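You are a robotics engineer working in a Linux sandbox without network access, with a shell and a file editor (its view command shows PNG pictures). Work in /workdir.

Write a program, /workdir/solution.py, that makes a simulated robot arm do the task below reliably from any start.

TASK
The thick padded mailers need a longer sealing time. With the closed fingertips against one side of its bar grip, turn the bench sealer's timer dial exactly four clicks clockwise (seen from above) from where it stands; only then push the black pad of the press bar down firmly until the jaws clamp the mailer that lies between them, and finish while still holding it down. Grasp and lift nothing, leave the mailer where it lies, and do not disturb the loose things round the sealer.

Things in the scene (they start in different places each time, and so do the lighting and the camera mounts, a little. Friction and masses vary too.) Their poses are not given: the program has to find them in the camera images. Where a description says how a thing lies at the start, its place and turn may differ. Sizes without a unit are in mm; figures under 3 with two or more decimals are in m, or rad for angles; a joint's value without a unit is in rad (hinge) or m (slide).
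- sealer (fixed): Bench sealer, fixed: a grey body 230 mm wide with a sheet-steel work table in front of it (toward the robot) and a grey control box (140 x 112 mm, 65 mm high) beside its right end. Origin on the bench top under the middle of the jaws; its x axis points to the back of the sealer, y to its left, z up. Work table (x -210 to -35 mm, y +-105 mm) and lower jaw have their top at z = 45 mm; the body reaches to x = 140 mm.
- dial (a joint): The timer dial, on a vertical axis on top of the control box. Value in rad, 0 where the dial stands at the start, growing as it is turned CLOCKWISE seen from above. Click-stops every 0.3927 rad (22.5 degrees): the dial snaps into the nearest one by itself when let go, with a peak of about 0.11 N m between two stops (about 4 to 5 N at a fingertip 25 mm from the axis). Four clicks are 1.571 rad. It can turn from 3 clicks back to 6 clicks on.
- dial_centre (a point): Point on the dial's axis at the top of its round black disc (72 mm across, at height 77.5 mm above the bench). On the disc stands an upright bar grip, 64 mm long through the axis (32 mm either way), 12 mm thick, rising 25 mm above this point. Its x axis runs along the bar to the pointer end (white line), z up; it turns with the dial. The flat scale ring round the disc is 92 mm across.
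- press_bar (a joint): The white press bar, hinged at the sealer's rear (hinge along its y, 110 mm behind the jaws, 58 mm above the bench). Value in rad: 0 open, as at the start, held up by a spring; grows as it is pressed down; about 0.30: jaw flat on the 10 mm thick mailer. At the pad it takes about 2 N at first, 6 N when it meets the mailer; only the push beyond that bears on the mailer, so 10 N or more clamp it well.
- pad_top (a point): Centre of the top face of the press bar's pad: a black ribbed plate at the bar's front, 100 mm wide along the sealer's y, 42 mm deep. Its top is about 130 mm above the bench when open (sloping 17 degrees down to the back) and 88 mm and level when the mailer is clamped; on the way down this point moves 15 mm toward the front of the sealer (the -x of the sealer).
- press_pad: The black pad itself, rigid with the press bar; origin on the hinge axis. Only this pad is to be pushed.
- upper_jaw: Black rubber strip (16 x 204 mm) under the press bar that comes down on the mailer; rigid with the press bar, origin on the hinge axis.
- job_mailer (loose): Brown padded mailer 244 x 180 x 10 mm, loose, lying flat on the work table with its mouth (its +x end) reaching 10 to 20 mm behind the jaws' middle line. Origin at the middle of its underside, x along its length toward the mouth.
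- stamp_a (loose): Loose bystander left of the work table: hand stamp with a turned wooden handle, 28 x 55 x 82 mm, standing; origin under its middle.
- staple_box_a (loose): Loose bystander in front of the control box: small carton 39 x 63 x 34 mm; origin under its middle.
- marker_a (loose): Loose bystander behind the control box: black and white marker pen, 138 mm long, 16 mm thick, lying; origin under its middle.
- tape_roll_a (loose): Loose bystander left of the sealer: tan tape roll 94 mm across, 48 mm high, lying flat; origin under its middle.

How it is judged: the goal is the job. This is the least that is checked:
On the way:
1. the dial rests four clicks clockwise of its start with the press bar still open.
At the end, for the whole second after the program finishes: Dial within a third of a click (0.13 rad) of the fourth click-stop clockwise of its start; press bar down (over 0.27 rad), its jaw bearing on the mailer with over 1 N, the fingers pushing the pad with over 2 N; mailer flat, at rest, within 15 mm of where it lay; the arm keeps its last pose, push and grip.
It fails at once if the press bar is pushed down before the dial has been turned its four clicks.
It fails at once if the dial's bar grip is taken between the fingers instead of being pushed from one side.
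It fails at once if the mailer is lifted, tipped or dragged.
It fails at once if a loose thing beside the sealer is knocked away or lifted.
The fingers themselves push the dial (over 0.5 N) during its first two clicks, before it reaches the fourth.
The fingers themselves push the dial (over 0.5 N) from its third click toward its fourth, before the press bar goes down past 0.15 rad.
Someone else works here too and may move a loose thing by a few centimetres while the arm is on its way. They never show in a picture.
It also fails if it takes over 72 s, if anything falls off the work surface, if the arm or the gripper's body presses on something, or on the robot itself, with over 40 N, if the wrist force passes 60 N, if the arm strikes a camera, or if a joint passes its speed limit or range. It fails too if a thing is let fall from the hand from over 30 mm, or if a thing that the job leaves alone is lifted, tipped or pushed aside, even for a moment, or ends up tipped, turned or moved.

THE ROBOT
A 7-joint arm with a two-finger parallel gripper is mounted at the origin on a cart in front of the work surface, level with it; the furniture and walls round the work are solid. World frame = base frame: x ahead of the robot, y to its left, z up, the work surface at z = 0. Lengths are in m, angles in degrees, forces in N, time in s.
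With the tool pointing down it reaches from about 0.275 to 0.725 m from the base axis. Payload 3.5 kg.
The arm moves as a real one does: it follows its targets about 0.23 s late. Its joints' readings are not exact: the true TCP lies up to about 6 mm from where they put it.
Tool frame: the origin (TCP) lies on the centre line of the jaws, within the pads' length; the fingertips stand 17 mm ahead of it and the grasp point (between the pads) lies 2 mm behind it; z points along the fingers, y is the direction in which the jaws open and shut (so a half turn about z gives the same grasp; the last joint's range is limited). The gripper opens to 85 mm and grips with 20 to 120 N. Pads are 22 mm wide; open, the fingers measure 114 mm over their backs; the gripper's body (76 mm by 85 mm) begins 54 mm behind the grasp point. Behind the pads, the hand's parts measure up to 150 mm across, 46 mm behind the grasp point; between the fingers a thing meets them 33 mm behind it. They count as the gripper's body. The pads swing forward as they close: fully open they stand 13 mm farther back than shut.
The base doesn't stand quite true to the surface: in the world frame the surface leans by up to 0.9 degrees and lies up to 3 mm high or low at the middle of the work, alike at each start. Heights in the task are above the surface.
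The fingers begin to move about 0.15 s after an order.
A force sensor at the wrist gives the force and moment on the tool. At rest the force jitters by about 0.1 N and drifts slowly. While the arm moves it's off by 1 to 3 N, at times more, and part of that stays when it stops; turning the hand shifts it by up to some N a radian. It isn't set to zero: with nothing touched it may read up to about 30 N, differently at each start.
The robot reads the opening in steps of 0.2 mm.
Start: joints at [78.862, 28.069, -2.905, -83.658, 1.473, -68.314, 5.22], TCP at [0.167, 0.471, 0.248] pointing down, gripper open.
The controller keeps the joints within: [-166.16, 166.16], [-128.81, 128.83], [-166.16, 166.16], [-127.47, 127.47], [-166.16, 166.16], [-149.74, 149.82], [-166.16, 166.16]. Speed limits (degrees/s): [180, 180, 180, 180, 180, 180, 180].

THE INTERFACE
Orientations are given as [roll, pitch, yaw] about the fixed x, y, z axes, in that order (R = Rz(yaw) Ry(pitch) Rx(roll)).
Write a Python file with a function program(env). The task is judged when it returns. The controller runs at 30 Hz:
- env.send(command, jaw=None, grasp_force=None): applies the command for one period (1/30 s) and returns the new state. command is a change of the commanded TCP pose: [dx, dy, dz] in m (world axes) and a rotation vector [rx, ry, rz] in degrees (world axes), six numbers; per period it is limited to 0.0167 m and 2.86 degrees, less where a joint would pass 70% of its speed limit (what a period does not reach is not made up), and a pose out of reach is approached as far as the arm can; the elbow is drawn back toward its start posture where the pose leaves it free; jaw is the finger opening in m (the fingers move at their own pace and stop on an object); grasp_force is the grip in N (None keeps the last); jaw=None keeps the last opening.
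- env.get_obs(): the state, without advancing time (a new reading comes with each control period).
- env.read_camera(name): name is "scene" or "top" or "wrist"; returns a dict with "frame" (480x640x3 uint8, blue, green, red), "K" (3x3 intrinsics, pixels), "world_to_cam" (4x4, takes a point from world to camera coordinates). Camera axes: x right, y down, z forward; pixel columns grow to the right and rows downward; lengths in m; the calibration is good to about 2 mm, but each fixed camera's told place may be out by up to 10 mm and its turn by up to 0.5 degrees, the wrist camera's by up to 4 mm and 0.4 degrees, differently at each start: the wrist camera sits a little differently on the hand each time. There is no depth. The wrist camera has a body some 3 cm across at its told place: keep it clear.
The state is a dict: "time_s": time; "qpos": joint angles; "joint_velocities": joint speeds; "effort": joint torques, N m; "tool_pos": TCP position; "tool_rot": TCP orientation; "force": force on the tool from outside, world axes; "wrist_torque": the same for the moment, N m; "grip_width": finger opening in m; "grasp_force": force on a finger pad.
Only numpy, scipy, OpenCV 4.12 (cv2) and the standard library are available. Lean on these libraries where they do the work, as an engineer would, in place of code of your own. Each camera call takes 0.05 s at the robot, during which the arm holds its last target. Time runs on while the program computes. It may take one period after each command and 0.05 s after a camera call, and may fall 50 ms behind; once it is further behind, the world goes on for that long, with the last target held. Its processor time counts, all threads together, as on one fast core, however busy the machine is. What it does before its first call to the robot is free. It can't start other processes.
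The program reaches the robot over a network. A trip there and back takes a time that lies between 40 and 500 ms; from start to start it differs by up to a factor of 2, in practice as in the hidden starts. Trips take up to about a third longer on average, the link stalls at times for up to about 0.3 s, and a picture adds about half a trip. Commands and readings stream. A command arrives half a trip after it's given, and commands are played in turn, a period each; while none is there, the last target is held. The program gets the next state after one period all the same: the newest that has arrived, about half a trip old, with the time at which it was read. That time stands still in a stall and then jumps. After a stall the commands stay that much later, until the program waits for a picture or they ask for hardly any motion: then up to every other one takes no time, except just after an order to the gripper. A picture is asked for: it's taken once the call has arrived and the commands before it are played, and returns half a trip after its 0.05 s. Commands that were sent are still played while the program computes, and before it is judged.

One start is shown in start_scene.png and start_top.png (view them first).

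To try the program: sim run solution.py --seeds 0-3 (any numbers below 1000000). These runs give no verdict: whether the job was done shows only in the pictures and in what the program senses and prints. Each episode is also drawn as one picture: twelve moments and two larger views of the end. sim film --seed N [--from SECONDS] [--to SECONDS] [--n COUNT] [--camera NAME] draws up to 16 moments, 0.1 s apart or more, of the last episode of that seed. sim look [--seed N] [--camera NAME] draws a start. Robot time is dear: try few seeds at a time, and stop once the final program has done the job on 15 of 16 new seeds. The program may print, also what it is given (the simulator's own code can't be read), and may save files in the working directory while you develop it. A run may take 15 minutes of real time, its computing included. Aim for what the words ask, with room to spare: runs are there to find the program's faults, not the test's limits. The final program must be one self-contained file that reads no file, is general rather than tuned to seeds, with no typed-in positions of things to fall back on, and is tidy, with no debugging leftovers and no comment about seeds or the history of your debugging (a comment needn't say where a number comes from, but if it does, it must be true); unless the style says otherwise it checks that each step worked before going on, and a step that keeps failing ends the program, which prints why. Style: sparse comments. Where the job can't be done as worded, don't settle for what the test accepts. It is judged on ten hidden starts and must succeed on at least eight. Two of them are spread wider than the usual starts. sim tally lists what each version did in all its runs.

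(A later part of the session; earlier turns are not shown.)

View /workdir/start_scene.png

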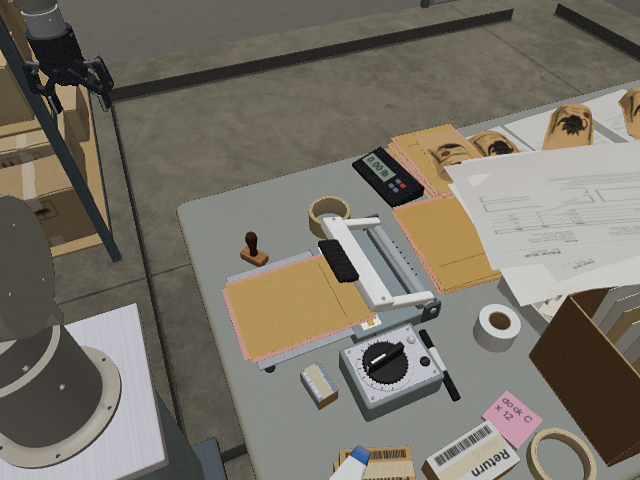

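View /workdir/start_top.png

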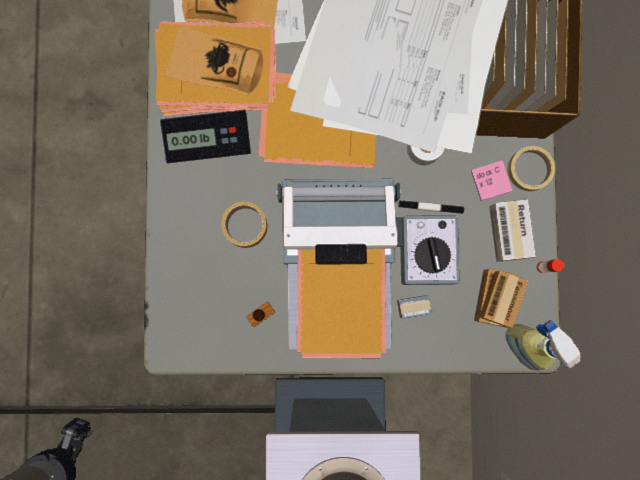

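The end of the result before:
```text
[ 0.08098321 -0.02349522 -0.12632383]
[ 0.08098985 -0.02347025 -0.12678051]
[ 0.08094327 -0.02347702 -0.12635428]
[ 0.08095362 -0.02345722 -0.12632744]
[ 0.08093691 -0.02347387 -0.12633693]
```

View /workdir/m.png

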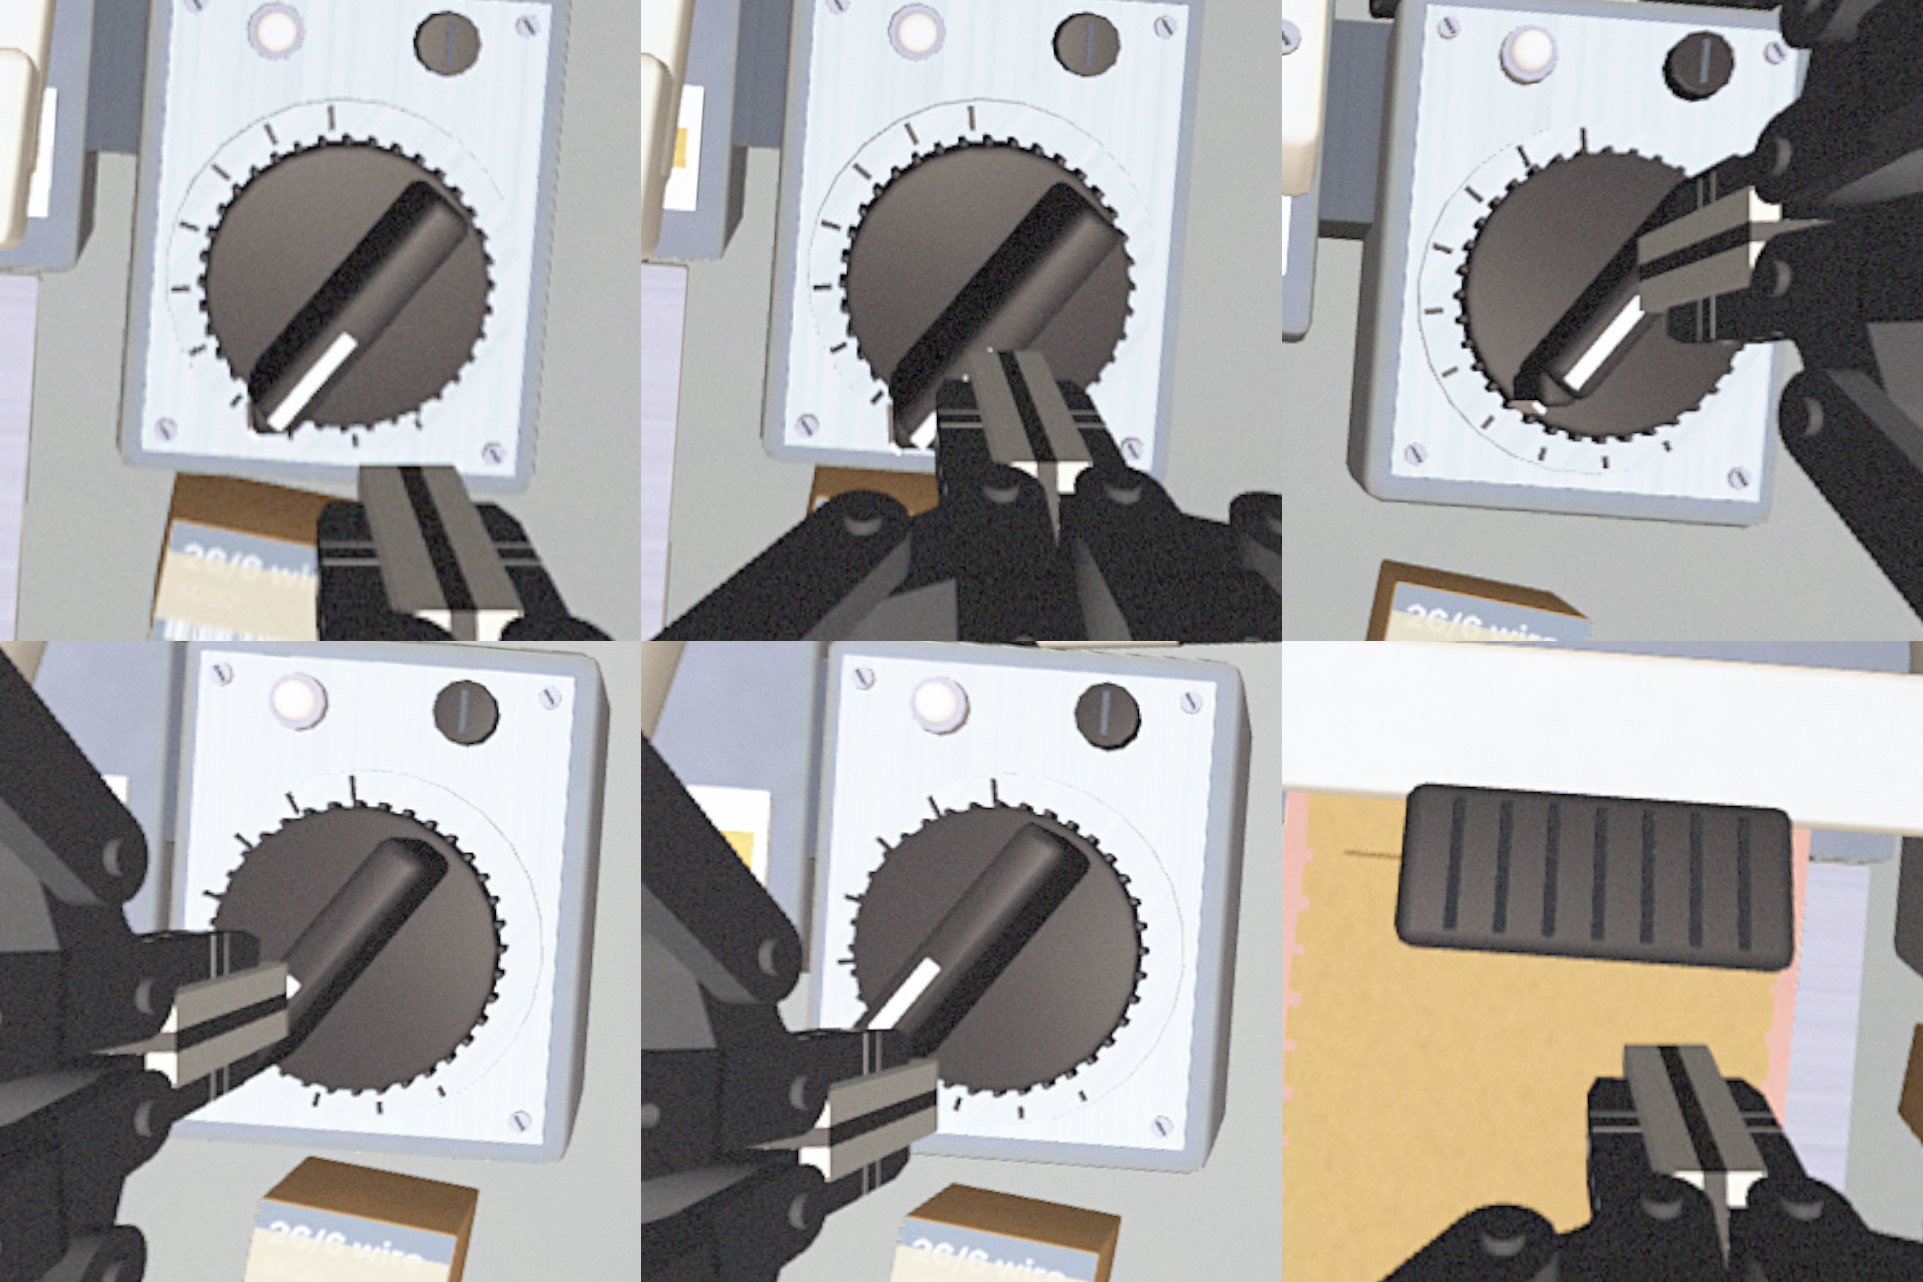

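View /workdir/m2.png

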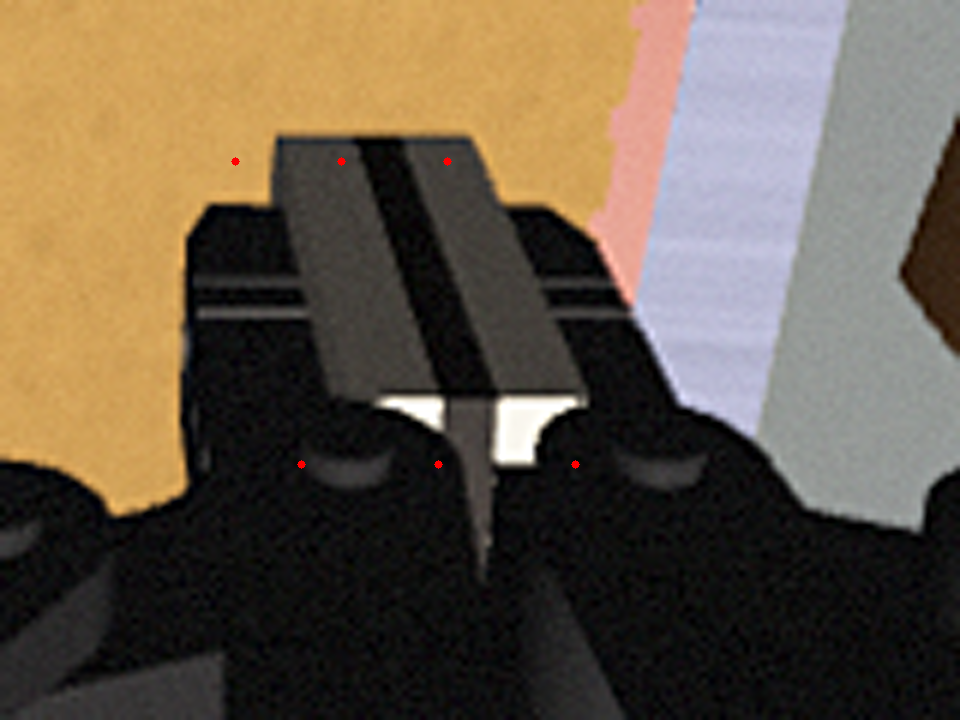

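```bash
cd /workdir; cat > solution.py <<'E'
"""Turn the sealer's timer dial four clicks clockwise, then hold its press bar down."""
import cv2
import numpy as np
from scipy.ndimage import map_coordinates
from scipy.optimize import least_squares
from scipy.spatial.transform import Rotation

DT = 1 / 30
UP = np.array([0.0, 0.0, 1.0])

TIP_AHEAD = 0.017
TIP_HALF = np.array([0.011, 0.007])  # closed fingertips, along the tool's x and y

CLICK = np.pi / 8
CLICKS = 4
DISC_RADIUS = 0.036
DISC_Z = 0.0775
GRIP_HEIGHT = 0.025
GRIP_HALF_THICKNESS = 0.006

PAD_SIZE = np.array([0.100, 0.042])
PAD_Z = 0.130
PAD_FROM_HINGE = np.array([-0.1467, 0.030])  # sealer's x and z, jaws clamped
PRESS_ANGLE = 0.30

TRAVEL_Z = 0.185
PUSH_RADIUS = 0.026
PUSH_HEIGHT = 0.010
PUSH_SKEW = np.radians(6)  # makes the fingertips' outer corner lead
PUSH_GAP = 0.006
PRESS_FORCE = 18.0


class Failure(Exception):
    pass


def wrap(angle):
    return (angle + np.pi) % (2 * np.pi) - np.pi


def heading(angle):
    return np.array([np.cos(angle), np.sin(angle), 0.0])


def bearing(vector):
    return np.arctan2(vector[1], vector[0])


def pointing_down(yaw):
    return Rotation.from_euler("xyz", [np.pi, 0.0, yaw])


def at_height(point, z):
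    return np.array([point[0], point[1], z])


# Vision

def camera_position(shot):
    return np.linalg.inv(shot["world_to_cam"])[:3, 3]


def rectify(shot, centre, half, step):
    """Brightness on the level plane through centre; rows run along x, columns along y."""
    ticks = np.arange(-half, half + step / 2, step)
    origin = centre - [half, half, 0.0]
    plane = np.array([[0, step, origin[0]], [step, 0, origin[1]], [0, 0, origin[2]], [0, 0, 1]])
    homography = shot["K"] @ shot["world_to_cam"][:3] @ plane
    blue, green, red = cv2.split(shot["frame"])
    image = cv2.warpPerspective(
        cv2.max(cv2.max(blue, green), red), homography, (len(ticks), len(ticks)),
        flags=cv2.INTER_LINEAR | cv2.WARP_INVERSE_MAP, borderValue=128)
    return image.astype(np.float32), ticks


def spot_dial(shot):
    """Rough dial centre: the best dark disc on a light ground within the arm's reach."""
    centre, step, n = np.array([0.48, 0.0, DISC_Z]), 0.002, 25
    image, ticks = rectify(shot, centre, 0.45, step)
    radius = step * np.hypot(*np.mgrid[-n:n + 1, -n:n + 1])
    score = cv2.matchTemplate(image, np.float32(radius > DISC_RADIUS), cv2.TM_CCOEFF_NORMED,
                              mask=np.float32(radius < n * step))
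    x, y = np.meshgrid(centre[0] + ticks[n:-n], centre[1] + ticks[n:-n], indexing="ij")
    score[~np.isfinite(score) | (np.abs(np.hypot(x, y) - 0.52) > 0.26)] = 0
    best = np.unravel_index(score.argmax(), score.shape)
    return np.array([x[best], y[best], DISC_Z]) if score[best] > 0.65 else None


def dark_blobs(image, level):
    mask = cv2.morphologyEx(np.uint8(image < level), cv2.MORPH_OPEN, np.ones((5, 5), np.uint8))
    return cv2.findContours(mask, cv2.RETR_LIST, cv2.CHAIN_APPROX_NONE)[0]


def find_pad(shot, near, half, step):
    """Centre of the pad's top and the direction of its long side (modulo a half turn)."""
    image, ticks = rectify(shot, near, half, step)
    best, best_misfit = None, 0.35
    for level in np.percentile(image, 95) * np.array([0.25, 0.35, 0.45, 0.55]):
        for blob in dark_blobs(image, level):
            (col, row), (a, b), turn = cv2.minAreaRect(blob)
            size = step * np.array([max(a, b), min(a, b)])
            fill = cv2.contourArea(blob) / max(a * b, 1)
            misfit = np.abs(size / PAD_SIZE - 1).sum() + 1 - fill
            if misfit < best_misfit:
                centre = near + [ticks[0] + step * row, ticks[0] + step * col, 0]
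                best, best_misfit = (centre, np.radians(90 * (a > b) - turn)), misfit
    return best


def find_disc(shot, near):
    """Centre of the dial's disc, seen from straight above; its height follows from its size."""
    step = 0.0005
    image, ticks = rectify(shot, near, 0.08, step)
    light = np.percentile(image, 80)
    circles = []
    for blob in dark_blobs(image, 0.55 * light):
        area = cv2.contourArea(blob) * step ** 2
        if 0.75 < area / (np.pi * DISC_RADIUS ** 2) < 1.4:
            circles.append(ticks[0] + step * blob[:, 0, ::-1].mean(0))
    if not circles:
        return None
    centre = min(circles, key=np.linalg.norm)

    angles = np.linspace(0, 2 * np.pi, 360, endpoint=False)
    rays = np.c_[np.cos(angles), np.sin(angles)]
    radii = np.arange(0.031, 0.044, 0.0001)
    points = centre + rays[:, None] * radii[:, None]
    profiles = map_coordinates(image, np.moveaxis((points - ticks[0]) / step, 2, 0), order=1)
    outside = profiles > (np.median(profiles[:, 0]) + np.median(profiles[:, -1])) / 2
    good = outside.any(1) & ~outside[:, 0]
    if good.mean() < 0.7:
        return None
    rim = points[good, outside.argmax(1)[good]]
    fit = least_squares(lambda c: np.linalg.norm(rim - c[:2], axis=1) - c[2],
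                        [*centre, DISC_RADIUS], loss="cauchy", f_scale=0.001)
    if np.median(np.abs(fit.fun)) > 0.0012:
        return None
    radius = fit.x[2] + np.percentile(fit.fun, 25)  # between the knurls
    eye = camera_position(shot)
    return eye + (near + [*fit.x[:2], 0] - eye) * DISC_RADIUS / radius


def find_pointer(shot, disc):
    """World direction of the white line on the bar grip."""
    step = 0.00025
    image, ticks = rectify(shot, disc + GRIP_HEIGHT * UP, 0.03, step)
    grid = np.dstack(np.meshgrid(ticks, ticks, indexing="ij"))
    inside = np.linalg.norm(grid, axis=2) < 0.028
    level = np.median(image[inside]) * 0.35 + np.percentile(image[inside], 99) * 0.65
    count, labels = cv2.connectedComponents(np.uint8(inside & (image > level)))
    for label in range(1, count):
        points = grid[labels == label]
        if not 30e-6 < len(points) * step ** 2 < 160e-6:
            continue
        spread, axes = np.linalg.eigh(np.cov(points.T))
        middle = points.mean(0)
        angle = bearing(axes[:, 1] * np.sign(axes[:, 1] @ middle))
        if spread[1] > 9 * spread[0] and abs(wrap(angle - bearing(middle))) < 0.15:
            return angle
    return None


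def find_dial(shot, near):
    disc = find_disc(shot, near)
    pointer = None if disc is None else find_pointer(shot, disc)
    return None if pointer is None else (disc, pointer)


# Motion

class Arm:
    """Keeps the commanded pose: a TCP position and a yaw, the tool pointing down."""

    def __init__(self, env):
        self.env = env
        self.obs = env.get_obs()
        self.pos = np.array(self.obs["tool_pos"])
        self.rot = self.measured_rot()
        self.yaw = np.radians(self.obs["tool_rot"][2])
        self.camera_offset = self.rot.inv().apply(
            camera_position(env.read_camera("wrist")) - self.pos)

    def measured_rot(self):
        return Rotation.from_euler("xyz", self.obs["tool_rot"], degrees=True)

    def step(self, pos, yaw):
        rot = pointing_down(yaw)
        turn = (rot * self.rot.inv()).as_rotvec(degrees=True)
        self.obs = self.env.send(np.r_[pos - self.pos, turn], jaw=0.0, grasp_force=60)
        self.pos, self.yaw, self.rot = np.array(pos), yaw, rot

    def follow(self, path, seconds, guard=None):
        """Play path(0..1) -> (pos, yaw); False if the force changed by more than guard."""
        rest = np.array(self.obs["force"])
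        n = max(int(seconds / DT), 8)
        for i in range(1, n + 1):
            self.step(*path(0.5 - 0.5 * np.cos(np.pi * i / n)))
            if guard and np.linalg.norm(self.obs["force"] - rest) > guard:
                return False
        return True

    def move(self, pos, yaw, speed=0.2, guard=None):
        pos0, yaw0 = self.pos, self.yaw
        seconds = max(np.linalg.norm(pos - pos0) / speed, abs(yaw - yaw0) / 0.9) + 0.25
        return self.follow(lambda u: (pos0 + u * (pos - pos0), yaw0 + u * (yaw - yaw0)),
                           seconds, guard)

    def wait(self, seconds):
        """Hold the pose and return the mean force."""
        forces = []
        for _ in range(round(seconds / DT)):
            self.step(self.pos, self.yaw)
            forces.append(self.obs["force"])
        return np.mean(forces, axis=0)

    def settle(self):
        """Wait for the arm to arrive in free space, and take its reading as the commanded pose."""
        still = 0
        for _ in range(120):
            self.wait(DT)
            arrived = (np.linalg.norm(self.obs["tool_pos"] - self.pos) < 0.004
                       and (self.measured_rot() * self.rot.inv()).magnitude() < 0.02)
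            still = still + 1 if arrived and np.abs(self.obs["joint_velocities"]).max() < 0.6 else 0
            if still >= 4:
                self.pos = np.array(self.obs["tool_pos"])
                return
        raise Failure("the arm did not reach its target")

    def rise(self):
        self.move(at_height(self.pos, TRAVEL_Z), self.yaw, speed=0.12)

    def look(self, target, yaw, finder, name):
        """Run finder on a wrist picture taken from straight above target."""
        for lift in (0.0, 0.015, 0.04):
            offset = pointing_down(yaw).apply(self.camera_offset)
            self.move(at_height(target - offset, TRAVEL_Z + lift), yaw)
            self.settle()
            found = finder(self.env.read_camera("wrist"), target)
            if found is not None:
                return found
        raise Failure(f"the wrist camera cannot make out the {name}")


# The job

def survey(env):
    """Rough places of the dial and the pad."""
    for _ in range(3):
        shot = env.read_camera("top")
        dial = spot_dial(shot)
        pad = None if dial is None else find_pad(shot, at_height(dial, PAD_Z), 0.26, 0.002)
        if pad is not None:
            return dial, pad[0]
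    raise Failure("the top camera cannot find the dial and the pad")


class Push:
    """Hand poses that keep the fingertips against the trailing side of one end of the grip."""

    def __init__(self, centre, end):
        self.centre, self.end = centre, end
        middle = end - CLICKS * CLICK / 2 + np.pi / 2 + PUSH_SKEW
        outward = bearing(centre)  # the last joint is mid-range at this yaw
        self.yaw = outward + wrap(2 * (middle - outward)) / 2 + CLICKS * CLICK / 2

    def pose(self, turn, gap=0.0):
        bar = self.end - turn
        corner = (self.centre + PUSH_RADIUS * heading(bar)
                  + (GRIP_HALF_THICKNESS + gap) * heading(bar + np.pi / 2))
        tip = (corner + TIP_HALF[0] * heading(bar + np.pi / 2 + PUSH_SKEW)
               - TIP_HALF[1] * heading(bar + PUSH_SKEW))
        return tip + (PUSH_HEIGHT + TIP_AHEAD) * UP, self.yaw - turn

    def reach_toward(self, direction):
        """How far the finger links stand out from the dial's axis along direction."""
        poses = [self.pose(turn) for turn in np.linspace(0, CLICKS * CLICK, 9)]
        return max((pos - self.centre) @ direction + 0.04 * abs(heading(yaw + np.pi / 2) @ direction)
                   for pos, yaw in poses)


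def plan_push(centre, pointer, pad):
    """Take the end of the grip that keeps the hand farther from the press bar."""
    toward_bar = heading(bearing(pad - centre))
    return min((Push(centre, end) for end in (pointer, pointer + np.pi)),
               key=lambda push: push.reach_toward(toward_bar))


def measure_dial(arm, rough, pad):
    """Two views a quarter turn apart separate the dial's place from the camera's mounting error."""
    yaw_a = bearing(rough)
    seen_a, pointer_a = arm.look(rough, yaw_a, find_dial, "dial")
    yaw_b = yaw_a + np.copysign(np.pi / 2, plan_push(seen_a, pointer_a, pad).yaw - yaw_a)
    seen_b, pointer_b = arm.look(seen_a, yaw_b, find_dial, "dial")
    change = pointing_down(yaw_a).as_matrix() - pointing_down(yaw_b).as_matrix()
    error = np.r_[np.linalg.solve(change[:2, :2], (seen_a - seen_b)[:2]), 0.0]
    if np.linalg.norm(error) > 0.012 or abs(wrap(pointer_b - pointer_a)) > 0.08:
        raise Failure("the two views of the dial disagree")
    centre = at_height(seen_a - pointing_down(yaw_a).apply(error), (seen_a[2] + seen_b[2]) / 2)
    return centre, pointer_a + wrap(pointer_b - pointer_a) / 2, error


def sweep(arm, push, start, stop):
    """Lower the fingertips beside the grip, push it from start to stop, and lift them out."""
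    entry, yaw = push.pose(start, PUSH_GAP)
    arm.move(at_height(entry, TRAVEL_Z), yaw)
    arm.move(entry + (GRIP_HEIGHT + 0.002) * UP, yaw, speed=0.1)
    arm.settle()
    if arm.move(entry, yaw, speed=0.02, guard=8):
        arm.move(*push.pose(start), speed=0.02)
        if arm.follow(lambda u: push.pose(start + u * (stop - start)),
                      0.5 + (stop - start) / 0.4, guard=20):
            arm.wait(0.4)
        arm.move(*push.pose(push.yaw - arm.yaw, PUSH_GAP), speed=0.02)
    arm.rise()


def turn_dial(arm, centre, pointer, pad):
    push = plan_push(centre, pointer, pad)
    clicks = 0
    for final_turn in (CLICKS - 0.1, CLICKS + 0.15, CLICKS + 0.3):
        sweep(arm, push, clicks * CLICK, final_turn * CLICK)
        _, now = arm.look(centre, arm.yaw, find_dial, "dial")
        turned = wrap(pointer - now) / CLICK
        print(f"dial turned by {turned:.2f} clicks")
        clicks = round(turned)
        if abs(turned - CLICKS) < 0.25:
            return
        if clicks > CLICKS:
            raise Failure("the dial went past its fourth click")
    raise Failure("the dial does not reach its fourth click")


def press_path(pad, back):
    """TCP position against bar angle, the fingertips' front edge riding on one spot of the pad."""
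    def swung(point, angle):
        c, s = np.cos(PRESS_ANGLE - angle), np.sin(PRESS_ANGLE - angle)
        return (c * point[0] + s * point[1]) * back + (c * point[1] - s * point[0]) * UP

    hinge = pad - swung(PAD_FROM_HINGE, 0.0)
    edge = PAD_FROM_HINGE - [TIP_HALF[0], 0.0]
    return lambda angle: hinge + swung(edge, angle) + TIP_HALF[0] * back + TIP_AHEAD * UP


def press_bar(arm, rough, dial, camera_error):
    rough = at_height(rough, dial[2] + PAD_Z - DISC_Z)
    view_yaw = bearing(rough)
    pad, long_side = arm.look(rough, view_yaw, lambda shot, near: find_pad(shot, near, 0.1, 0.0005), "pad")
    pad = pad - pointing_down(view_yaw).apply(camera_error)
    left = heading(long_side) * np.sign(heading(long_side) @ (pad - dial))
    yaw = wrap(bearing(left) - np.pi / 2)
    path = press_path(pad, heading(yaw))
    print("pad", pad, np.degrees(yaw), pointing_down(yaw).inv().apply(dial - pad))

    arm.move(path(-0.1), yaw, speed=0.1)
    arm.settle()
    rest = arm.wait(0.2)[2]
    arm.follow(lambda u: (path(-0.1 + 0.34 * u), yaw), 2.5, guard=15)
    angle = 0.24
    while angle < 0.4:
        arm.wait(0.7)
        f = arm.wait(0.1)[2] - rest
        print(round(angle, 3), round(f, 2), (arm.obs["tool_pos"] - arm.pos) * 1000, arm.obs["grip_width"])
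        if f > 22:
            break
        angle += 0.006 if f < 8 else 0.003
        arm.step(path(angle), yaw)
    arm.wait(2)
    print(arm.wait(0.1)[2] - rest)


def program(env):
    try:
        arm = Arm(env)
        dial, pad = survey(env)
        dial, pointer, camera_error = measure_dial(arm, dial, pad)
        print(dial, np.degrees(pointer), camera_error)
        turn_dial(arm, dial, pointer, pad)
        press_bar(arm, pad, dial, camera_error)
    except Failure as failure:
        print(f"Stopped: {failure}")
E
cat > t.py <<'E'
from solution import *
import pickle,time
np.set_printoptions(precision=4,suppress=True)
top,L,sc=pickle.load(open('d/p1_520.pkl','rb'))
for f in [f'pics/look_{i}.png' for i in range(1,9)]+['start_top.png']:
    s=dict(top,frame=cv2.imread(f)); t=time.time(); d=spot_dial(s); p=find_pad(s,at_height(d,PAD_Z),.26,.002); print(d,p[0],np.degrees(p[1]),time.time()-t)
for c,o in L[1:2]:
    t=time.time();r=find_dial(c,np.array([.52,-.082,.0775]));print(r,time.time()-t)
print(find_pad(L[0][0],np.array([.52,.098,.13]),.1,.0005))
for ph in range(100,270,20):
    p=plan_push(np.array([.52,-.082,.0775]),np.radians(ph),np.array([.53,.093,.13]));print(ph,np.degrees([wrap(p.end),p.yaw]),p.reach_toward(np.array([0,1,0])))
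E
python3 t.py
cat > mkdev.sh <<'E'
cat solution.py > dev.py; cat >> dev.py <<'F'

import pickle
_program=program
class Rec:
    def __init__(s,env): s.e=env; s.log=[]; s.shots=[]
    def get_obs(s): return s.e.get_obs()
    def send(s,c,**k):
        o=s.e.send(c,**k); s.log.append((np.array(c),o)); return o
    def read_camera(s,n):
        c=s.e.read_camera(n); s.shots.append((n,c)); return c
def program(env):
    np.set_printoptions(precision=4,suppress=True)
    r=Rec(env)
    try: _program(r)
    finally:
        k='d/r_%d.pkl'%int(abs(r.shots[1][1]['world_to_cam'][0,3])*1e6); print(k)
        pickle.dump((r.log,r.shots),open(k,'wb'))
F
E
```

```text
[ 0.466  -0.144   0.0775] [0.498  0.0435 0.13  ] 79.99201965332031 0.15837407112121582
[ 0.564  -0.036   0.0775] [0.5366 0.1525 0.13  ] -82.40535736083984 0.08489322662353516
[ 0.494  -0.112   0.0775] [0.5142 0.0742 0.13  ] 83.15722608566286 0.08513665199279785
[ 0.522  -0.188   0.0775] [ 0.517 -0.001  0.13 ] -90.0 0.08926653861999512
[ 0.462  -0.082   0.0775] [0.4839 0.1051 0.13  ] 82.69424104690552 0.09128165245056152
[ 0.52   -0.082   0.0775] [0.5323 0.1028 0.13  ] 85.42607879638672 0.0948953628540039
[ 0.522  -0.082   0.0775] [0.5357 0.1042 0.13  ] 85.23635816574097 0.10337567329406738
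[ 0.488  -0.048   0.0775] [0.5025 0.1399 0.13  ] 84.80557107925415 0.09757709503173828
[ 0.506  -0.162   0.0775] [0.507 0.023 0.13 ] -90.0 0.10457706451416016
(array([ 0.529 , -0.0884,  0.0769]), np.float64(2.426238707984439)) 0.05681800842285156
(array([0.5409, 0.0992, 0.13  ]), np.float64(1.4994888653498584))
100 [-80.  16.] 0.023648198110772164
120 [-60.  36.] 0.02497277601244434
140 [-40.  56.] 0.02497215049236602
160 [-20.  76.] 0.024923989064501197
180 [ 0. 96.] 0.024884606607490492
200 [ 20. 116.] 0.03888366180451314
220 [-140.  -44.] 0.031071418284395958
240 [-120.  -24.] 0.012945872936973017
260 [-100.   -4.] 0.01947129850670737
```

```bash
cd /workdir; sh mkdev.sh; sim run dev.py --seeds 0
```

```text
seed 0: ran (9.18 s)
  peaks (forces smoothed over 0.04 s; joint_speed as a share of its limit): {'wrist_N': 0.44, 'joint_speed': 0.27}
  printed:
    Stopped: the arm did not reach its target
    d/r_95729.pkl
seed 0 drawn, picture: /workdir/pics/film_3_0.png
1 run
```

```bash
cd /workdir; python3 -c "
import pickle,numpy as np
np.set_printoptions(precision=4,suppress=True,linewidth=200)
log,sh=pickle.load(open('d/r_95729.pkl','rb'))
p=log[0][1]['tool_pos']+np.cumsum([c[:3] for c,o in log],0)
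for i in range(0,len(log),6): o=log[i][1];print(i,round(o['time_s'],2),p[i],o['tool_pos'],o['tool_rot'],np.abs(o['joint_velocities']).max().round(2))"
```

```text
0 0.33 [0.1657 0.4717 0.248 ] [0.1656 0.4719 0.2481] [-179.9013    0.0148   70.5915] 0.15
6 0.53 [0.1682 0.4652 0.2474] [0.1656 0.4719 0.2481] [-179.9005    0.012    70.5913] 0.1
12 0.72 [0.1745 0.449  0.2457] [0.1676 0.4703 0.2487] [179.9925  -0.1569  70.1947] 4.62
18 0.94 [0.1844 0.4238 0.243 ] [0.1717 0.458  0.2471] [179.8826  -0.051   68.663 ] 9.75
24 1.14 [0.1975 0.3903 0.2395] [0.179  0.4393 0.2451] [179.8901  -0.0532  65.9963] 15.78
30 1.32 [0.2133 0.3496 0.2352] [0.1895 0.4138 0.2426] [179.8836  -0.0574  62.3608] 19.21
36 1.54 [0.2315 0.3032 0.2303] [0.2048 0.3754 0.2389] [179.8911  -0.0991  56.9086] 21.38
42 1.73 [0.2513 0.2524 0.225 ] [0.221  0.3348 0.2349] [179.9075  -0.1359  51.1448] 21.16
48 1.93 [0.2721 0.1989 0.2194] [0.24   0.2872 0.2301] [179.9374  -0.1699  44.3081] 18.82
54 2.12 [0.2933 0.1446 0.2137] [0.2595 0.2381 0.2249] [179.9747  -0.1932  37.3327] 25.22
60 2.34 [0.3141 0.0912 0.2081] [0.2823 0.1803 0.2189] [-179.9733   -0.218    29.1026] 35.49
66 2.53 [0.334  0.0404 0.2028] [0.3027 0.1291 0.2143] [-179.8764   -0.3598   21.7561] 43.39
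72 2.73 [ 0.3521 -0.0061  0.1979] [0.3211 0.076  0.2077] [-179.9228   -0.129    14.2496] 47.7
78 2.94 [ 0.368  -0.0467  0.1936] [0.3412 0.0249 0.2025] [-179.966    -0.1508    6.9281] 46.67
84 3.13 [ 0.381  -0.0802  0.1901] [ 0.3581 -0.0188  0.1984] [179.9307  -0.2941   0.7339] 41.46
90 3.33 [ 0.3909 -0.1054  0.1874] [ 0.3726 -0.0574  0.1942] [179.9     -0.2552  -4.7088] 33.88
96 3.53 [ 0.3972 -0.1216  0.1857] [ 0.3843 -0.0885  0.1909] [179.8802  -0.233   -9.0819] 25.38
102 3.74 [ 0.3997 -0.1282  0.1851] [ 0.3931 -0.1114  0.1882] [179.9634  -0.2295 -12.3703] 16.95
108 3.93 [ 0.3998 -0.1283  0.185 ] [ 0.3984 -0.1234  0.1863] [179.9498  -0.1246 -13.9973] 9.11
114 4.13 [ 0.3998 -0.1283  0.185 ] [ 0.4    -0.1276  0.1851] [179.9019   0.0176 -14.5277] 4.4
120 4.33 [ 0.3998 -0.1283  0.185 ] [ 0.4014 -0.1284  0.1854] [179.8942  -0.0082 -14.5773] 3.78
126 4.53 [ 0.3998 -0.1283  0.185 ] [ 0.4009 -0.1286  0.1853] [179.906   -0.0023 -14.6311] 3.44
132 4.73 [ 0.3998 -0.1283  0.185 ] [ 0.4008 -0.1287  0.1853] [179.9055  -0.015  -14.6458] 3.19
138 4.93 [ 0.3998 -0.1283  0.185 ] [ 0.4008 -0.1288  0.1853] [179.9043  -0.0168 -14.6513] 3.22
144 5.13 [ 0.3998 -0.1283  0.185 ] [ 0.4008 -0.1288  0.1853] [179.9035  -0.0179 -14.6524] 2.82
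150 5.33 [ 0.3998 -0.1283  0.185 ] [ 0.4008 -0.1288  0.1853] [179.9033  -0.0186 -14.6519] 2.71
156 5.53 [ 0.3998 -0.1283  0.185 ] [ 0.4008 -0.1288  0.1853] [179.9032  -0.0187 -14.6515] 2.53
162 5.73 [ 0.3998 -0.1283  0.185 ] [ 0.4008 -0.1288  0.1853] [179.9031  -0.0189 -14.6512] 2.28
168 5.93 [ 0.3998 -0.1283  0.185 ] [ 0.4008 -0.1288  0.1853] [179.903   -0.019  -14.6513] 2.18
174 6.14 [ 0.3998 -0.1283  0.185 ] [ 0.4008 -0.1288  0.1853] [179.903   -0.0188 -14.6515] 1.96
180 6.33 [ 0.3998 -0.1283  0.185 ] [ 0.4008 -0.1288  0.1853] [179.9031  -0.0187 -14.6511] 1.85
186 6.53 [ 0.3998 -0.1283  0.185 ] [ 0.4008 -0.1288  0.1853] [179.9031  -0.0186 -14.6507] 1.74
192 6.73 [ 0.3998 -0.1283  0.185 ] [ 0.4008 -0.1288  0.1853] [179.9032  -0.0187 -14.6506] 1.66
198 6.92 [ 0.3998 -0.1283  0.185 ] [ 0.4008 -0.1288  0.1853] [179.9031  -0.0188 -14.6506] 1.51
204 7.13 [ 0.3998 -0.1283  0.185 ] [ 0.4008 -0.1288  0.1853] [179.903   -0.0188 -14.6504] 1.45
210 7.34 [ 0.3998 -0.1283  0.185 ] [ 0.4008 -0.1288  0.1853] [179.9031  -0.0188 -14.6501] 1.25
216 7.53 [ 0.3998 -0.1283  0.185 ] [ 0.4008 -0.1288  0.1853] [179.9031  -0.0189 -14.6505] 1.2
222 7.73 [ 0.3998 -0.1283  0.185 ] [ 0.4008 -0.1288  0.1853] [179.9031  -0.0185 -14.65  ] 1.18
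```

```bash
cd /workdir; python3 - <<'E'
s=open('solution.py').read()
a=s.index('        still = 0\n'); b=s.index('        raise Failure("the arm did not')
s=s[:a]+'''        anchor = self.obs
        for _ in range(150):
            self.wait(DT)
            pos = self.obs["tool_pos"]
            arrived = (np.linalg.norm(pos - self.pos) < 0.004
                       and (self.measured_rot() * self.rot.inv()).magnitude() < 0.01)
            if not arrived or np.linalg.norm(pos - anchor["tool_pos"]) > 0.0003:
                anchor = self.obs
            elif self.obs["time_s"] - anchor["time_s"] > 0.2:
                self.pos = np.array(pos)
                return
'''+s[b:]
open('solution.py','w').write(s)
E
sh mkdev.sh; sim run dev.py --seeds 0
```

```text
seed 0: ran (42.94 s)
  peaks (forces smoothed over 0.04 s; joint_speed as a share of its limit): {'wrist_N': 28.93, 'joint_speed': 0.37}
  printed:
    [ 0.4838 -0.1302  0.0773] -170.13419808812523 [-0.0015  0.0011  0.    ]
    dial turned by 4.01 clicks
    pad [0.5109 0.0558 0.1298] -8.440364837646477 [0.0005 0.188  0.0525]
    0.24 3.93 [-0.0909  0.0603  0.1465] 0.0
    0.246 4.42 [-0.0938  0.1102  0.0404] 0.0
    0.252 4.71 [-0.0854  0.099  -0.1389] 0.0
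    0.258 4.98 [-0.0198  0.0742 -0.0594] 0.0
    0.264 5.19 [ 0.0118  0.0645 -0.0415] 0.0
    0.27 5.48 [ 0.038   0.0342 -0.0003] 0.0
    0.276 5.6 [0.0538 0.0243 0.0043] 0.0
    0.282 5.74 [ 0.0706 -0.0012  0.0183] 0.0
    0.288 10.24 [ 0.1676 -0.0201  0.3572] 0.0
    0.291 15.76 [ 0.261  -0.033   0.7549] 0.0
    0.294 21.66 [ 0.3572 -0.0502  1.1651] 0.0
    0.297 27.34 [ 0.4511 -0.0645  1.5854] 0.0
    27.417089657451985
    d/r_95729.pkl
seed 0 drawn, picture: /workdir/pics/film_4_0.png
1 run
```

View /workdir/pics/film_4_0.png

```bash
cd /workdir; cat > pl.py <<'E'
import pickle,numpy as np,sys,cv2
log,sh=pickle.load(open(sys.argv[1],'rb'))
t=np.array([o['time_s'] for c,o in log]);F=np.array([o['force'] for c,o in log]);F-=F[0];z=np.array([o['tool_pos'][2] for c,o in log]);yaw=np.array([o['tool_rot'][2] for c,o in log])
im=np.full((700,1800,3),255,np.uint8)
X=t/t.max()*1790
for v in range(-15,35,5): cv2.line(im,(0,500-v*14),(1800,500-v*14),(220,)*3); cv2.putText(im,str(v),(0,500-v*14),0,.4,(0,0,0))
for s in range(0,int(t.max()),2): cv2.putText(im,str(s),(int(s/t.max()*1790),695),0,.4,(0,0,0))
for y,c in ((F[:,0],(0,0,255)),(F[:,1],(0,160,0)),(F[:,2],(255,0,0)),(z*100,(0,0,0)),(yaw/10,(200,0,200))):
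    cv2.polylines(im,[np.c_[X,500-y*14].astype(np.int32)],False,c)
w=[cv2.resize(c['frame'],(450,338)) for n,c in sh[2:6]]
while len(w)<4:w.append(w[-1]*0)
cv2.imwrite('m.png',np.vstack([im,np.hstack(w)]))
E
python3 pl.py d/r_95729.pkl
```

View /workdir/m.png

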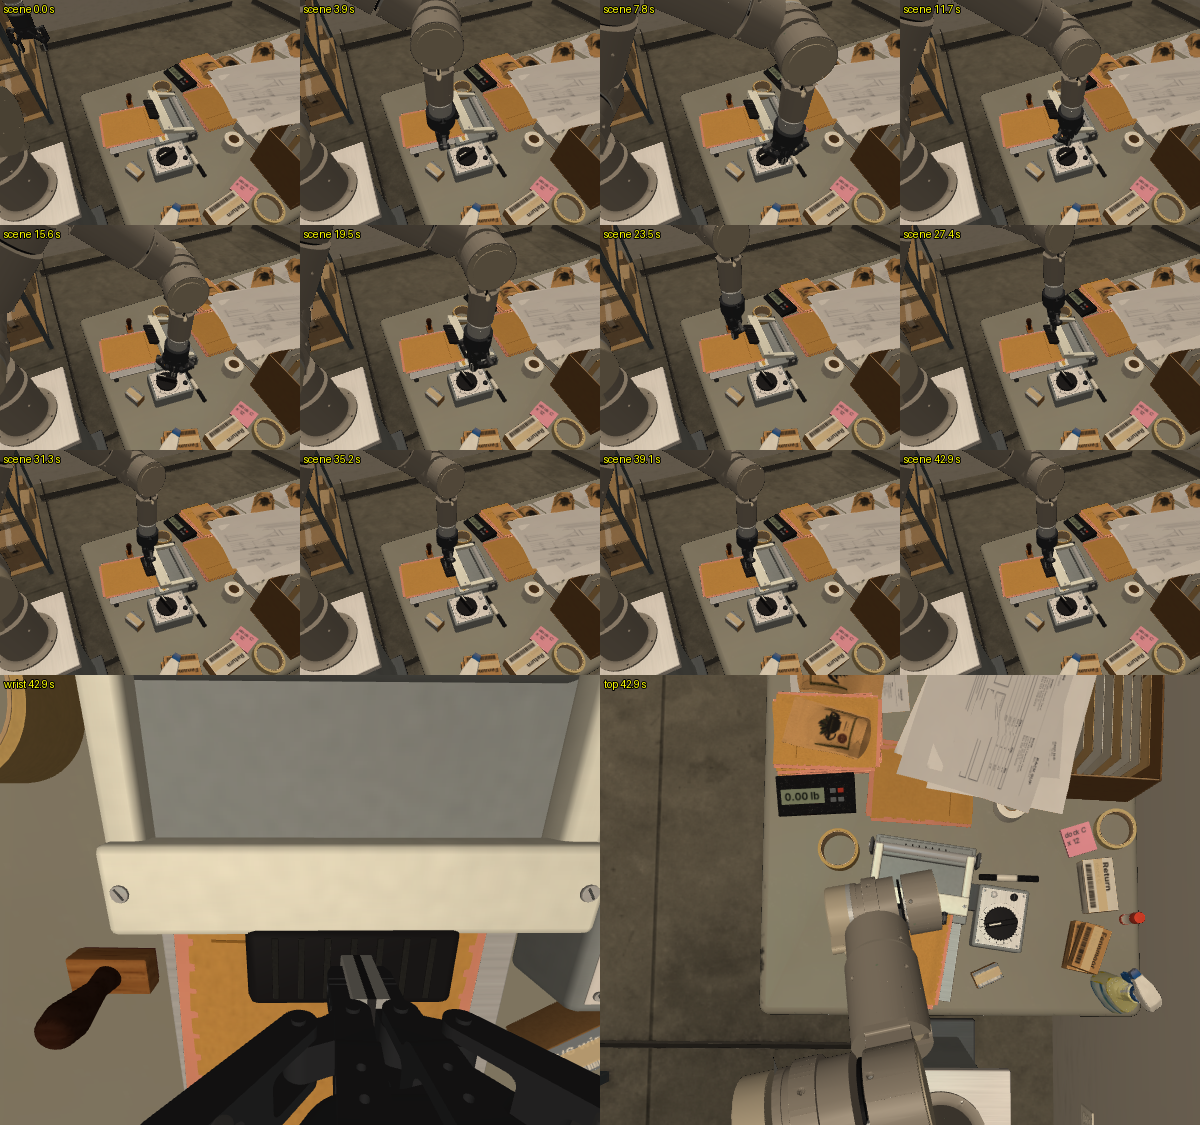

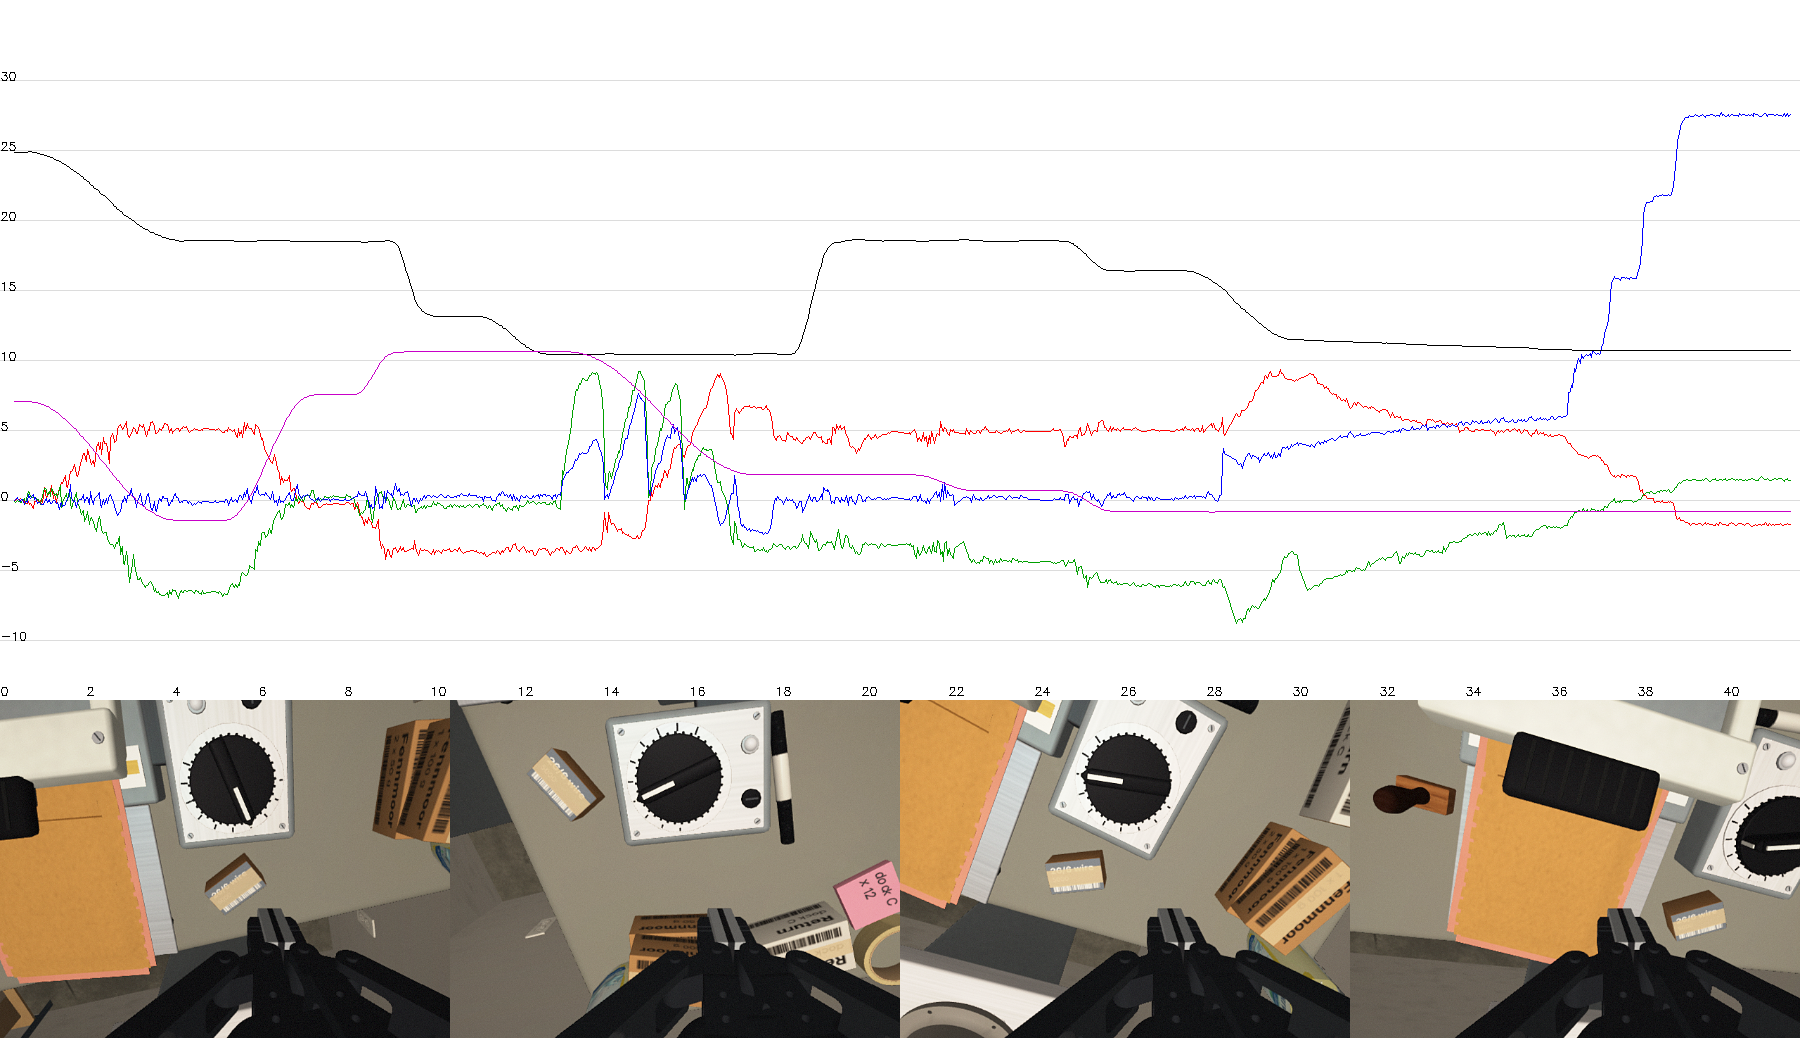

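```bash
cd /workdir; python3 - <<'E'
s=open('solution.py').read()
s=s.replace("PUSH_SKEW = np.radians(6)","PUSH_SKEW = np.radians(-8)").replace("TRAVEL_Z = 0.185","TRAVEL_Z = 0.195").replace("guard=20","guard=25")
s=s.replace("PRESS_FORCE = 18.0\n","""
PRESS_FORCE = 20.0
PRESS_STIFFNESS = 2500.0  # N per rad of commanded bar angle, with the jaws shut
CREEP_FROM = 0.23
CREEP_RATE = 0.009  # rad/s; slow, because the force reading arrives late
""")
a=s.index('def press_bar('); 
s=s[:a]+'''def measure_pad(arm, rough, dial, camera_error):
    """Centre of the pad's top and the yaw of the sealer."""
    rough = at_height(rough, dial[2] + PAD_Z - DISC_Z)
    view_yaw = bearing(rough)
    pad, long_side = arm.look(
        rough, view_yaw, lambda shot, near: find_pad(shot, near, 0.1, 0.0005), "pad")
    pad = pad - pointing_down(view_yaw).apply(camera_error)
    left = heading(long_side) * np.sign(heading(long_side) @ (pad - dial))
    return pad, wrap(bearing(left) - np.pi / 2)


def press_bar(arm, pad, yaw):
    path = press_path(pad, heading(yaw))
    above = -0.12
    arm.move(at_height(path(above), TRAVEL_Z), yaw)
    arm.move(path(above), yaw, speed=0.1)
    arm.settle()
    rest = arm.wait(0.2)[2]
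    if not arm.follow(lambda u: (path(above + u * (CREEP_FROM - above)), yaw), 2.5, guard=18):
        arm.rise()
        raise Failure("the press bar is blocked on its way down")

    angle = CREEP_FROM
    while arm.obs["force"][2] - rest < 0.55 * PRESS_FORCE:
        angle += CREEP_RATE * DT
        if angle > PRESS_ANGLE + 0.08:
            arm.rise()
            raise Failure("the jaws do not meet the mailer")
        arm.step(path(angle), yaw)

    for _ in range(5):
        arm.wait(1.1)
        force = arm.wait(0.2)[2] - rest
        if abs(force - PRESS_FORCE) < 4:
            print(f"holding the press bar down with {force:.1f} N")
            print("DBG", angle)
            return
        angle += np.clip((PRESS_FORCE - force) / PRESS_STIFFNESS, -0.01, 0.005)
        arm.step(path(angle), yaw)
    raise Failure("the push on the pad does not settle")


def program(env):
    try:
        arm = Arm(env)
        rough_dial, rough_pad = survey(env)
        dial, pointer, camera_error = measure_dial(arm, rough_dial, rough_pad)
        print("DBG", dial, np.degrees(pointer), camera_error)
        turn_dial(arm, dial, pointer, rough_pad)
        press_bar(arm, *measure_pad(arm, rough_pad, dial, camera_error))
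    except Failure as failure:
        print(f"Stopped: {failure}")
'''
open('solution.py','w').write(s)
E
sh mkdev.sh; sim run dev.py --seeds 1-3
```

```text
seed 1: ran (40.16 s)
  peaks (forces smoothed over 0.04 s; joint_speed as a share of its limit): {'wrist_N': 18.03, 'joint_speed': 0.37}
  printed:
    DBG [ 0.5486 -0.0465  0.0781] -179.85361610105016 [-0.0008 -0.0027  0.    ]
    dial turned by 4.00 clicks
    holding the press bar down with 18.3 N
    DBG 0.2968044043016943
    d/r_92397.pkl
seed 2: ran (37.28 s)
  peaks (forces smoothed over 0.04 s; joint_speed as a share of its limit): {'wrist_N': 17.29, 'joint_speed': 0.37}
  printed:
    DBG [ 0.4862 -0.1138  0.076 ] 136.74992711310858 [-0.0023  0.0017  0.    ]
    dial turned by 4.00 clicks
    holding the press bar down with 16.9 N
    DBG 0.28340000000000215
    d/r_100205.pkl
seed 3: ran (40.54 s)
  peaks (forces smoothed over 0.04 s; joint_speed as a share of its limit): {'wrist_N': 16.59, 'joint_speed': 0.36}
  printed:
    DBG [ 0.5178 -0.1847  0.0786] 153.70027055568852 [0.0009 0.0002 0.    ]
    dial turned by 4.00 clicks
    holding the press bar down with 16.6 N
    DBG 0.3014000000000035
    d/r_85508.pkl
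seed 1 drawn, picture: /workdir/pics/film_7_1.png
seed 2 drawn, picture: /workdir/pics/film_7_2.png
seed 3 drawn, picture: /workdir/pics/film_7_3.png
3 run
```

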